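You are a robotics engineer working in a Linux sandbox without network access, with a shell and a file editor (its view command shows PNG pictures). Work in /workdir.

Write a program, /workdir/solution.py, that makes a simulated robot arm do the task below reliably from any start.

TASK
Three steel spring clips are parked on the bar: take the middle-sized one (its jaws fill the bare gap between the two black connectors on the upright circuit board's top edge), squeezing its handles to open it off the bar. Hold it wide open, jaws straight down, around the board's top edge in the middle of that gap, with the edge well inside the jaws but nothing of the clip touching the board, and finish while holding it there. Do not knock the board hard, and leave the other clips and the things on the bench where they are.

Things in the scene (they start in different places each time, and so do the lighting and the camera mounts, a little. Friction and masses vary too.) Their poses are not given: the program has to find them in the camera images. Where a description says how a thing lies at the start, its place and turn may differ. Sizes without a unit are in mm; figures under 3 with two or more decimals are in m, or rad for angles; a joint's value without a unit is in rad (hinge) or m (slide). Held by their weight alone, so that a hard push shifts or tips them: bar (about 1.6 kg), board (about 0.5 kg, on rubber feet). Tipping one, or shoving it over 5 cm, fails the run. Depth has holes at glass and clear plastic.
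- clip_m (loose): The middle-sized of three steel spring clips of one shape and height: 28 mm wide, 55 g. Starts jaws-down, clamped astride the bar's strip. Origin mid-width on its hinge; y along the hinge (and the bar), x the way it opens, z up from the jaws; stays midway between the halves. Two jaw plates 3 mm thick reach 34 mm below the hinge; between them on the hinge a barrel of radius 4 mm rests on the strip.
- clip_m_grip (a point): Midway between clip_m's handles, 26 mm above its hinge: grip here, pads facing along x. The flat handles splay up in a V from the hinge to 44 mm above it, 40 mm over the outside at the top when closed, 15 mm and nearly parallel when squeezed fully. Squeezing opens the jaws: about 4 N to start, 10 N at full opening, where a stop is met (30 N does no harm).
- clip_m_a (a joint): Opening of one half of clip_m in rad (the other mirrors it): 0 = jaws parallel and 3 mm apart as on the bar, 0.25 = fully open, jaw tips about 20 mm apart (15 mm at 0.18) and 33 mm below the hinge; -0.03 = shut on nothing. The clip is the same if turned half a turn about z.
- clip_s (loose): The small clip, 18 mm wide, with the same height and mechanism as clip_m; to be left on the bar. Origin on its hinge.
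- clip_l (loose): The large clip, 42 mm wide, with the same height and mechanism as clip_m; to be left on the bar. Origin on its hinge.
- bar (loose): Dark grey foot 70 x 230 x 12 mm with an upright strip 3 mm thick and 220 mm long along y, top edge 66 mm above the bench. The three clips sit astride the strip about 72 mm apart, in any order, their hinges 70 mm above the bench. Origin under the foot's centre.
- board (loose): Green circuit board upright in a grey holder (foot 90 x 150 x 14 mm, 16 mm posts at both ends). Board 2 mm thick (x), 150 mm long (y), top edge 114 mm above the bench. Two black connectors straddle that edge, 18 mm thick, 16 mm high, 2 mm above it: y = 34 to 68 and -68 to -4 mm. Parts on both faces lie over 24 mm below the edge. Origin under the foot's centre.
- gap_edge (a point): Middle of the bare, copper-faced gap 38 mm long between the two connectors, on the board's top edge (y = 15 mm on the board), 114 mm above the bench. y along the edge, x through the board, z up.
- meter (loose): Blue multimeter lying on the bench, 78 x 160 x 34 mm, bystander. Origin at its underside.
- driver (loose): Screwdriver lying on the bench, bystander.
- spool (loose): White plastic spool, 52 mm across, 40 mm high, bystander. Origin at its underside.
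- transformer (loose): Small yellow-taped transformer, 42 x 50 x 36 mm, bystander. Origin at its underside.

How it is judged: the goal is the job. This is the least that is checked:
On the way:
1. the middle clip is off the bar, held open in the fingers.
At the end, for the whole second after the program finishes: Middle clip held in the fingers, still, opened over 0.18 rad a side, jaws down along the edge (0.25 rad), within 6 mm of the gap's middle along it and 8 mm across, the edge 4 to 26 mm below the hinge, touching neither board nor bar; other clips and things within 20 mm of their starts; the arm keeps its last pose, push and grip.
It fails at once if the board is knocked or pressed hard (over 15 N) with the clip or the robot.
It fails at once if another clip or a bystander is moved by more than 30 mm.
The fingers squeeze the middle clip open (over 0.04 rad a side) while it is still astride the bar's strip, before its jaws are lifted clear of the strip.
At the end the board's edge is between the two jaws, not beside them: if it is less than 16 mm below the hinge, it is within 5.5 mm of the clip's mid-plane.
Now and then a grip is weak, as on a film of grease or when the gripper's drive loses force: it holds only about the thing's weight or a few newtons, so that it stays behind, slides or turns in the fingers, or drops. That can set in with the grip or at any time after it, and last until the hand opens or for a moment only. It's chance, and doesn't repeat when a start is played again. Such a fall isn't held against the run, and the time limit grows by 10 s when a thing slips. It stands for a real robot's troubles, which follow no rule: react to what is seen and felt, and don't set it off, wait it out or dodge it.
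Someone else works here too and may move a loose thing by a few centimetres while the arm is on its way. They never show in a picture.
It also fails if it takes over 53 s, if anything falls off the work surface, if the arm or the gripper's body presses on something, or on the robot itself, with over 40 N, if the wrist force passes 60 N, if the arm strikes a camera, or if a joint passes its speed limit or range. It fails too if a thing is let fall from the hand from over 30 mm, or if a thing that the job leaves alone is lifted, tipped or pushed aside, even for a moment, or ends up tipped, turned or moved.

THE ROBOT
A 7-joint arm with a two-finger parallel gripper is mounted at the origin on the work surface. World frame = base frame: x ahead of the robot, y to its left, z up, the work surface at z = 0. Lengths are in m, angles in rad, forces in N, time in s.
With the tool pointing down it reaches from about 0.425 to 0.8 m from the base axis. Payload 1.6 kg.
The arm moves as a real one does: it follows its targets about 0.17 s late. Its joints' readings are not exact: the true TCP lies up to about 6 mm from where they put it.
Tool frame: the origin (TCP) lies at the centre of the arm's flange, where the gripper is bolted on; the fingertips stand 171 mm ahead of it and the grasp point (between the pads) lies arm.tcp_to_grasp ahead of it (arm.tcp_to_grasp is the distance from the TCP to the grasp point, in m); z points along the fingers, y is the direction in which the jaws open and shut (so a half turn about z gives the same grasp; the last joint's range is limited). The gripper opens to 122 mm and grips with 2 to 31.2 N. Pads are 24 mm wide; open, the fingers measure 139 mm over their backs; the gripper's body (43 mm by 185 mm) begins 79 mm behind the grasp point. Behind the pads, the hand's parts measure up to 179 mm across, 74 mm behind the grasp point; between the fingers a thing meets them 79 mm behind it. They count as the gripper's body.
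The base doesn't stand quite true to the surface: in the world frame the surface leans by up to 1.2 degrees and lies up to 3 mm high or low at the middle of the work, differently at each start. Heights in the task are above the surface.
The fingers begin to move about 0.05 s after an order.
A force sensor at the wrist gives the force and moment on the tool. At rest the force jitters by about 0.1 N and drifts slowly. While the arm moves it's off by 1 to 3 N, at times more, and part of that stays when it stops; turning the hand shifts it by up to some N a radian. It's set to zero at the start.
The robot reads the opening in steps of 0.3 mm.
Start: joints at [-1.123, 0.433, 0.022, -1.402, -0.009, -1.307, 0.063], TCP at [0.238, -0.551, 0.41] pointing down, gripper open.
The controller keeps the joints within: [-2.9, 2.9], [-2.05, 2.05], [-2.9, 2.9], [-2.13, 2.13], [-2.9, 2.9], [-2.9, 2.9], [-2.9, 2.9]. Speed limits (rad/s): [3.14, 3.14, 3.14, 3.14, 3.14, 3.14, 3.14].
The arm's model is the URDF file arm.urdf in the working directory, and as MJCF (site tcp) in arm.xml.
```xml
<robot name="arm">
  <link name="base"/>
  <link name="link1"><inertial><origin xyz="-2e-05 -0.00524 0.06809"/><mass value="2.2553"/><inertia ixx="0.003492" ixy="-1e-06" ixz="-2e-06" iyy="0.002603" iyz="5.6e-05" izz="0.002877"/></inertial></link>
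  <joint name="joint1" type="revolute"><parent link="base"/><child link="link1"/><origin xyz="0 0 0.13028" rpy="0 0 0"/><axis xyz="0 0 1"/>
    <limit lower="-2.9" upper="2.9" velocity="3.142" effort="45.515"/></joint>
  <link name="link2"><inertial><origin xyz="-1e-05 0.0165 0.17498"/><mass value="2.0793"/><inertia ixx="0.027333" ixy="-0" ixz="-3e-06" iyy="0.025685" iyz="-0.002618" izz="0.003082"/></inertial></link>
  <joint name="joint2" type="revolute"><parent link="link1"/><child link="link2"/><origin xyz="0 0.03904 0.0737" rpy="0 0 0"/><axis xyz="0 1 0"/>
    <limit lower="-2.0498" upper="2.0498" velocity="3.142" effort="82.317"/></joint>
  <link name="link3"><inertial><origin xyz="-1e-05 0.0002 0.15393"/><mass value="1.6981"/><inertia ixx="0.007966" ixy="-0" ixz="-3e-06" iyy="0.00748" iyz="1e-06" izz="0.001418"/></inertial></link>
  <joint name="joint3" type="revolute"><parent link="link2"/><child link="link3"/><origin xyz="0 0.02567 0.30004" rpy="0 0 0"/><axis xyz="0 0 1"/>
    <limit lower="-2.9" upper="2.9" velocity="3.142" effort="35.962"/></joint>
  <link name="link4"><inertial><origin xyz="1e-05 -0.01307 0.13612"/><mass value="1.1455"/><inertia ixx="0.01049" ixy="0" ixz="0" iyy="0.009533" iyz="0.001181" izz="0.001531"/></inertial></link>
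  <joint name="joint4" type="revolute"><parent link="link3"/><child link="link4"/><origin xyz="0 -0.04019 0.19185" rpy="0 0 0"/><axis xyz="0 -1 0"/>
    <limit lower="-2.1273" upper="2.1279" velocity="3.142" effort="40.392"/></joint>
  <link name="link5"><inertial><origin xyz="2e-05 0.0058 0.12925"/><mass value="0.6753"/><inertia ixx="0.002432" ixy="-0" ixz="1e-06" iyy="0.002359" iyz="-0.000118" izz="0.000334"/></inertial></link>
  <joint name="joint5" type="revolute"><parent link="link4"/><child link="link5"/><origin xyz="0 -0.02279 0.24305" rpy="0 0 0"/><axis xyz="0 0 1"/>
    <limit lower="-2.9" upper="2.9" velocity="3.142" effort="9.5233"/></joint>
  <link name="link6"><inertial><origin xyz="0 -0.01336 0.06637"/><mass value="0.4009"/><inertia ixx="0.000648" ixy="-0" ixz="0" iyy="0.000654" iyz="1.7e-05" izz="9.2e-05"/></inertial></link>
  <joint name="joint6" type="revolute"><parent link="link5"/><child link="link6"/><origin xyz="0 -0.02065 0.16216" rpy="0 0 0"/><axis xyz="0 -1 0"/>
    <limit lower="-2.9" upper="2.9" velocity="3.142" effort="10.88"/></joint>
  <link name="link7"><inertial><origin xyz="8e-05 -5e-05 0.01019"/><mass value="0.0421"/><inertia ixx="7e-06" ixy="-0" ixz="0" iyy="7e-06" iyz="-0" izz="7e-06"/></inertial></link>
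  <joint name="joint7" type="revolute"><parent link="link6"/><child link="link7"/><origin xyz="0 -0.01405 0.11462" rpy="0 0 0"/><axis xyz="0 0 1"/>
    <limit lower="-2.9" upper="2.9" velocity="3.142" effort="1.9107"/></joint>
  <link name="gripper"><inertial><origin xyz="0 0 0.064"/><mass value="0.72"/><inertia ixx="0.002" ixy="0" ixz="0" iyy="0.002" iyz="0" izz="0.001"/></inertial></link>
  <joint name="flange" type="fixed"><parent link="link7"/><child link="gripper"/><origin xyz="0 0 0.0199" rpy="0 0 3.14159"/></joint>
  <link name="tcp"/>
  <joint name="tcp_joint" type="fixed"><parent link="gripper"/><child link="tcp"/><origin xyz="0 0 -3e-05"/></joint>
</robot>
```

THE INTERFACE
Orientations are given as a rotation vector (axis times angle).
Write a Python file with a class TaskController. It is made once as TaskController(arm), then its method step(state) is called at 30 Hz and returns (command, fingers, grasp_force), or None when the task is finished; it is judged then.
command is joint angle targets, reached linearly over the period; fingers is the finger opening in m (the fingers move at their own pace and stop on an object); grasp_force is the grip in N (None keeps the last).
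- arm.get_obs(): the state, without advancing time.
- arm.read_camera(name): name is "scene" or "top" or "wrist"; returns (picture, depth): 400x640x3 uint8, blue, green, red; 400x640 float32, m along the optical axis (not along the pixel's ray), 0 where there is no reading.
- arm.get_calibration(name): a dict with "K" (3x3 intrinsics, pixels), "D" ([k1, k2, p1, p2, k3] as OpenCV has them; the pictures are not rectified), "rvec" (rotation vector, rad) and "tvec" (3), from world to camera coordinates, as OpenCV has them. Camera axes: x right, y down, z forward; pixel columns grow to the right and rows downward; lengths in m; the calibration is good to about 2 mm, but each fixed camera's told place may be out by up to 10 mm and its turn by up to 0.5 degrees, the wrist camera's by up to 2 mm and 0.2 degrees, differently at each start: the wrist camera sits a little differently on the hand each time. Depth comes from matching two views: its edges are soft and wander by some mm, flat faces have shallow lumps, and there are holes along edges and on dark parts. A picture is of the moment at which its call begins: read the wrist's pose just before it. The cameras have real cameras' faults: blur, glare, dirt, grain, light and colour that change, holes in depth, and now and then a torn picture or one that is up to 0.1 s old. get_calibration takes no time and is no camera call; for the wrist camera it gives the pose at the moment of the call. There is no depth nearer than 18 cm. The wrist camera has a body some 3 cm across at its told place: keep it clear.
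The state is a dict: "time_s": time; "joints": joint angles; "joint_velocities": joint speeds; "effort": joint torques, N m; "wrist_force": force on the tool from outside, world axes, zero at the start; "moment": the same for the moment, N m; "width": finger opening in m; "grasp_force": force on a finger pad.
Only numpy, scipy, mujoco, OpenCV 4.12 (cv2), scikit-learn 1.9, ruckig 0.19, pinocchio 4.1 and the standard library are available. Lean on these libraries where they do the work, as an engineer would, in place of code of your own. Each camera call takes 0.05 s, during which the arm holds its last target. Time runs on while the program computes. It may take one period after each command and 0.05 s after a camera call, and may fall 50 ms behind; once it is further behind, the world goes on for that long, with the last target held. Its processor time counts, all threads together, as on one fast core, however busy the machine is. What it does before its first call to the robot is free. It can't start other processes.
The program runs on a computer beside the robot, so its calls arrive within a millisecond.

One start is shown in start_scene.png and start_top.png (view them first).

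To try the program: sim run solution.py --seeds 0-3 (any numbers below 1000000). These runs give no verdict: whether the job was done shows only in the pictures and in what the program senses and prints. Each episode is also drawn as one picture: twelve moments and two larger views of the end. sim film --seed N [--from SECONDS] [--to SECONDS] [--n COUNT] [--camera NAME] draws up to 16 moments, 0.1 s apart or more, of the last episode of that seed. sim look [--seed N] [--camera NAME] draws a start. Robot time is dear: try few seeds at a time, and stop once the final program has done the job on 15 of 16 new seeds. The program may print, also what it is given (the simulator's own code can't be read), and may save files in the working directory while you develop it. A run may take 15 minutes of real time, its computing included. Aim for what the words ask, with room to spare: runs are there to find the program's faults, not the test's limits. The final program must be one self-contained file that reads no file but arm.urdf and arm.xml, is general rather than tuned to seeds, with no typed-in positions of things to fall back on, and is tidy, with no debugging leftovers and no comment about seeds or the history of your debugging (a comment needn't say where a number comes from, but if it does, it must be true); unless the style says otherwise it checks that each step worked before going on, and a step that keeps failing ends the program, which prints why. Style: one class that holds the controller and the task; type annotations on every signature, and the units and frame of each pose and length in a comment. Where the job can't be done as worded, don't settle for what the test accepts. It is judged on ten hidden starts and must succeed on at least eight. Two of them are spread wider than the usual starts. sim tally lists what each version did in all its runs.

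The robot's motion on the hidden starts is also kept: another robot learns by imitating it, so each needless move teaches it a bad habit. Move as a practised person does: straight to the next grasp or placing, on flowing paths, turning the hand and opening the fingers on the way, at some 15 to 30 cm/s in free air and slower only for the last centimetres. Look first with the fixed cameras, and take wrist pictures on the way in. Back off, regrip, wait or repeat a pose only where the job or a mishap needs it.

View /workdir/start_scene.png

View /workdir/start_top.png

```bash
cd /workdir; ls -la; cat arm.xml; sim --help; sim run --help; sim look --help; sim film --help; nproc
```

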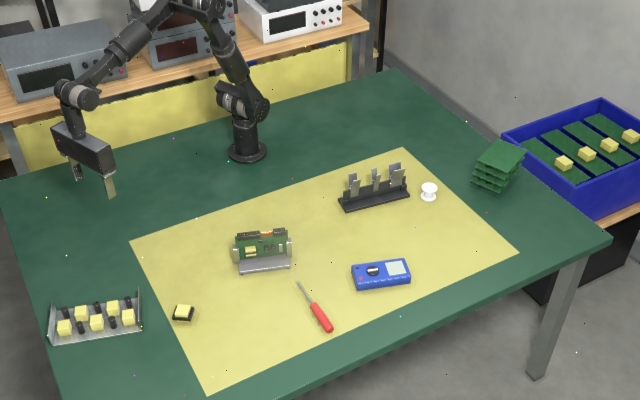

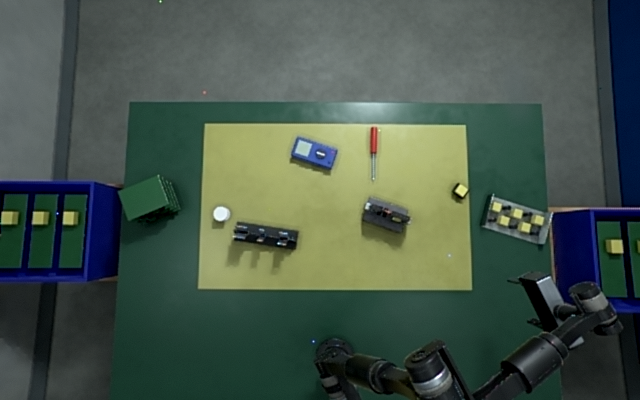

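```text
total 612
drwxr-xr-x  3 agent agent   4096 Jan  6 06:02 .
drwxr-xr-x 23 root  root    4096 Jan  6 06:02 ..
-rw-r--r--  1 agent agent   3450 Jan  1  1970 arm.urdf
-rw-r--r--  1 agent agent   2392 Jan  1  1970 arm.xml
drwxr-xr-x  2 agent agent   4096 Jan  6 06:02 pics
-rw-r--r--  1 agent agent 291354 Jan  1  1970 start_scene.png
-rw-r--r--  1 agent agent 310546 Jan  1  1970 start_top.png
<mujoco model="arm">
  <compiler angle="radian" eulerseq="XYZ"/>
  <worldbody>
    <body name="link1" pos="0 0 0.13028" euler="0 0 0">
      <joint name="joint1" axis="0 0 1" range="-2.9 2.9" armature="0.234"/>
      <inertial pos="-2e-05 -0.00524 0.06809" mass="2.2553" fullinertia="0.003492 0.002603 0.002877 -1e-06 -2e-06 5.6e-05"/>
      <body name="link2" pos="0 0.03904 0.0737" euler="0 0 0">
        <joint name="joint2" axis="0 1 0" range="-2.0498 2.0498" armature="0.406"/>
        <inertial pos="-1e-05 0.0165 0.17498" mass="2.0793" fullinertia="0.027333 0.025685 0.003082 -0 -3e-06 -0.002618"/>
        <body name="link3" pos="0 0.02567 0.30004" euler="0 0 0">
          <joint name="joint3" axis="0 0 1" range="-2.9 2.9" armature="0.0949"/>
          <inertial pos="-1e-05 0.0002 0.15393" mass="1.6981" fullinertia="0.007966 0.00748 0.001418 -0 -3e-06 1e-06"/>
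          <body name="link4" pos="0 -0.04019 0.19185" euler="0 0 0">
            <joint name="joint4" axis="0 -1 0" range="-2.1273 2.1279" armature="0.101"/>
            <inertial pos="1e-05 -0.01307 0.13612" mass="1.1455" fullinertia="0.01049 0.009533 0.001531 0 0 0.001181"/>
            <body name="link5" pos="0 -0.02279 0.24305" euler="0 0 0">
              <joint name="joint5" axis="0 0 1" range="-2.9 2.9" armature="0.0191"/>
              <inertial pos="2e-05 0.0058 0.12925" mass="0.6753" fullinertia="0.002432 0.002359 0.000334 -0 1e-06 -0.000118"/>
              <body name="link6" pos="0 -0.02065 0.16216" euler="0 0 0">
                <joint name="joint6" axis="0 -1 0" range="-2.9 2.9" armature="0.0193"/>
                <inertial pos="0 -0.01336 0.06637" mass="0.4009" fullinertia="0.000648 0.000654 9.2e-05 -0 0 1.7e-05"/>
                <body name="link7" pos="0 -0.01405 0.11462" euler="0 0 0">
                  <joint name="joint7" axis="0 0 1" range="-2.9 2.9" armature="0.00217"/>
                  <inertial pos="8e-05 -5e-05 0.01019" mass="0.0421" fullinertia="7e-06 7e-06 7e-06 -0 0 -0"/>
                  <body name="gripper" pos="0 0 0.0199" euler="0 0 3.14159">
                    <inertial pos="0 0 0.064" mass="0.72" diaginertia="0.002 0.002 0.001"/>
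                    <site name="tcp" pos="0 0 -3e-05"/>
                  </body>
                </body>
              </body>
            </body>
          </body>
        </body>
      </body>
    </body>
  </worldbody>
</mujoco>usage: sim [-h] {run,look,film,tally} ...

positional arguments:
  {run,look,film,tally}

options:
  -h, --help            show this help message and exit
usage: sim run [-h] [--seeds SEEDS] [--film] program

positional arguments:
  program

options:
  -h, --help     show this help message and exit
  --seeds SEEDS
  --film
usage: sim look [-h] [--seed SEED] [--camera CAMERA]

options:
  -h, --help       show this help message and exit
  --seed SEED
  --camera CAMERA
usage: sim film [-h] [--seed SEED] [--from START] [--to STOP] [--n N]
                [--camera CAMERA]

options:
  -h, --help       show this help message and exit
  --seed SEED
  --from START
  --to STOP
  --n N
  --camera CAMERA
4
```

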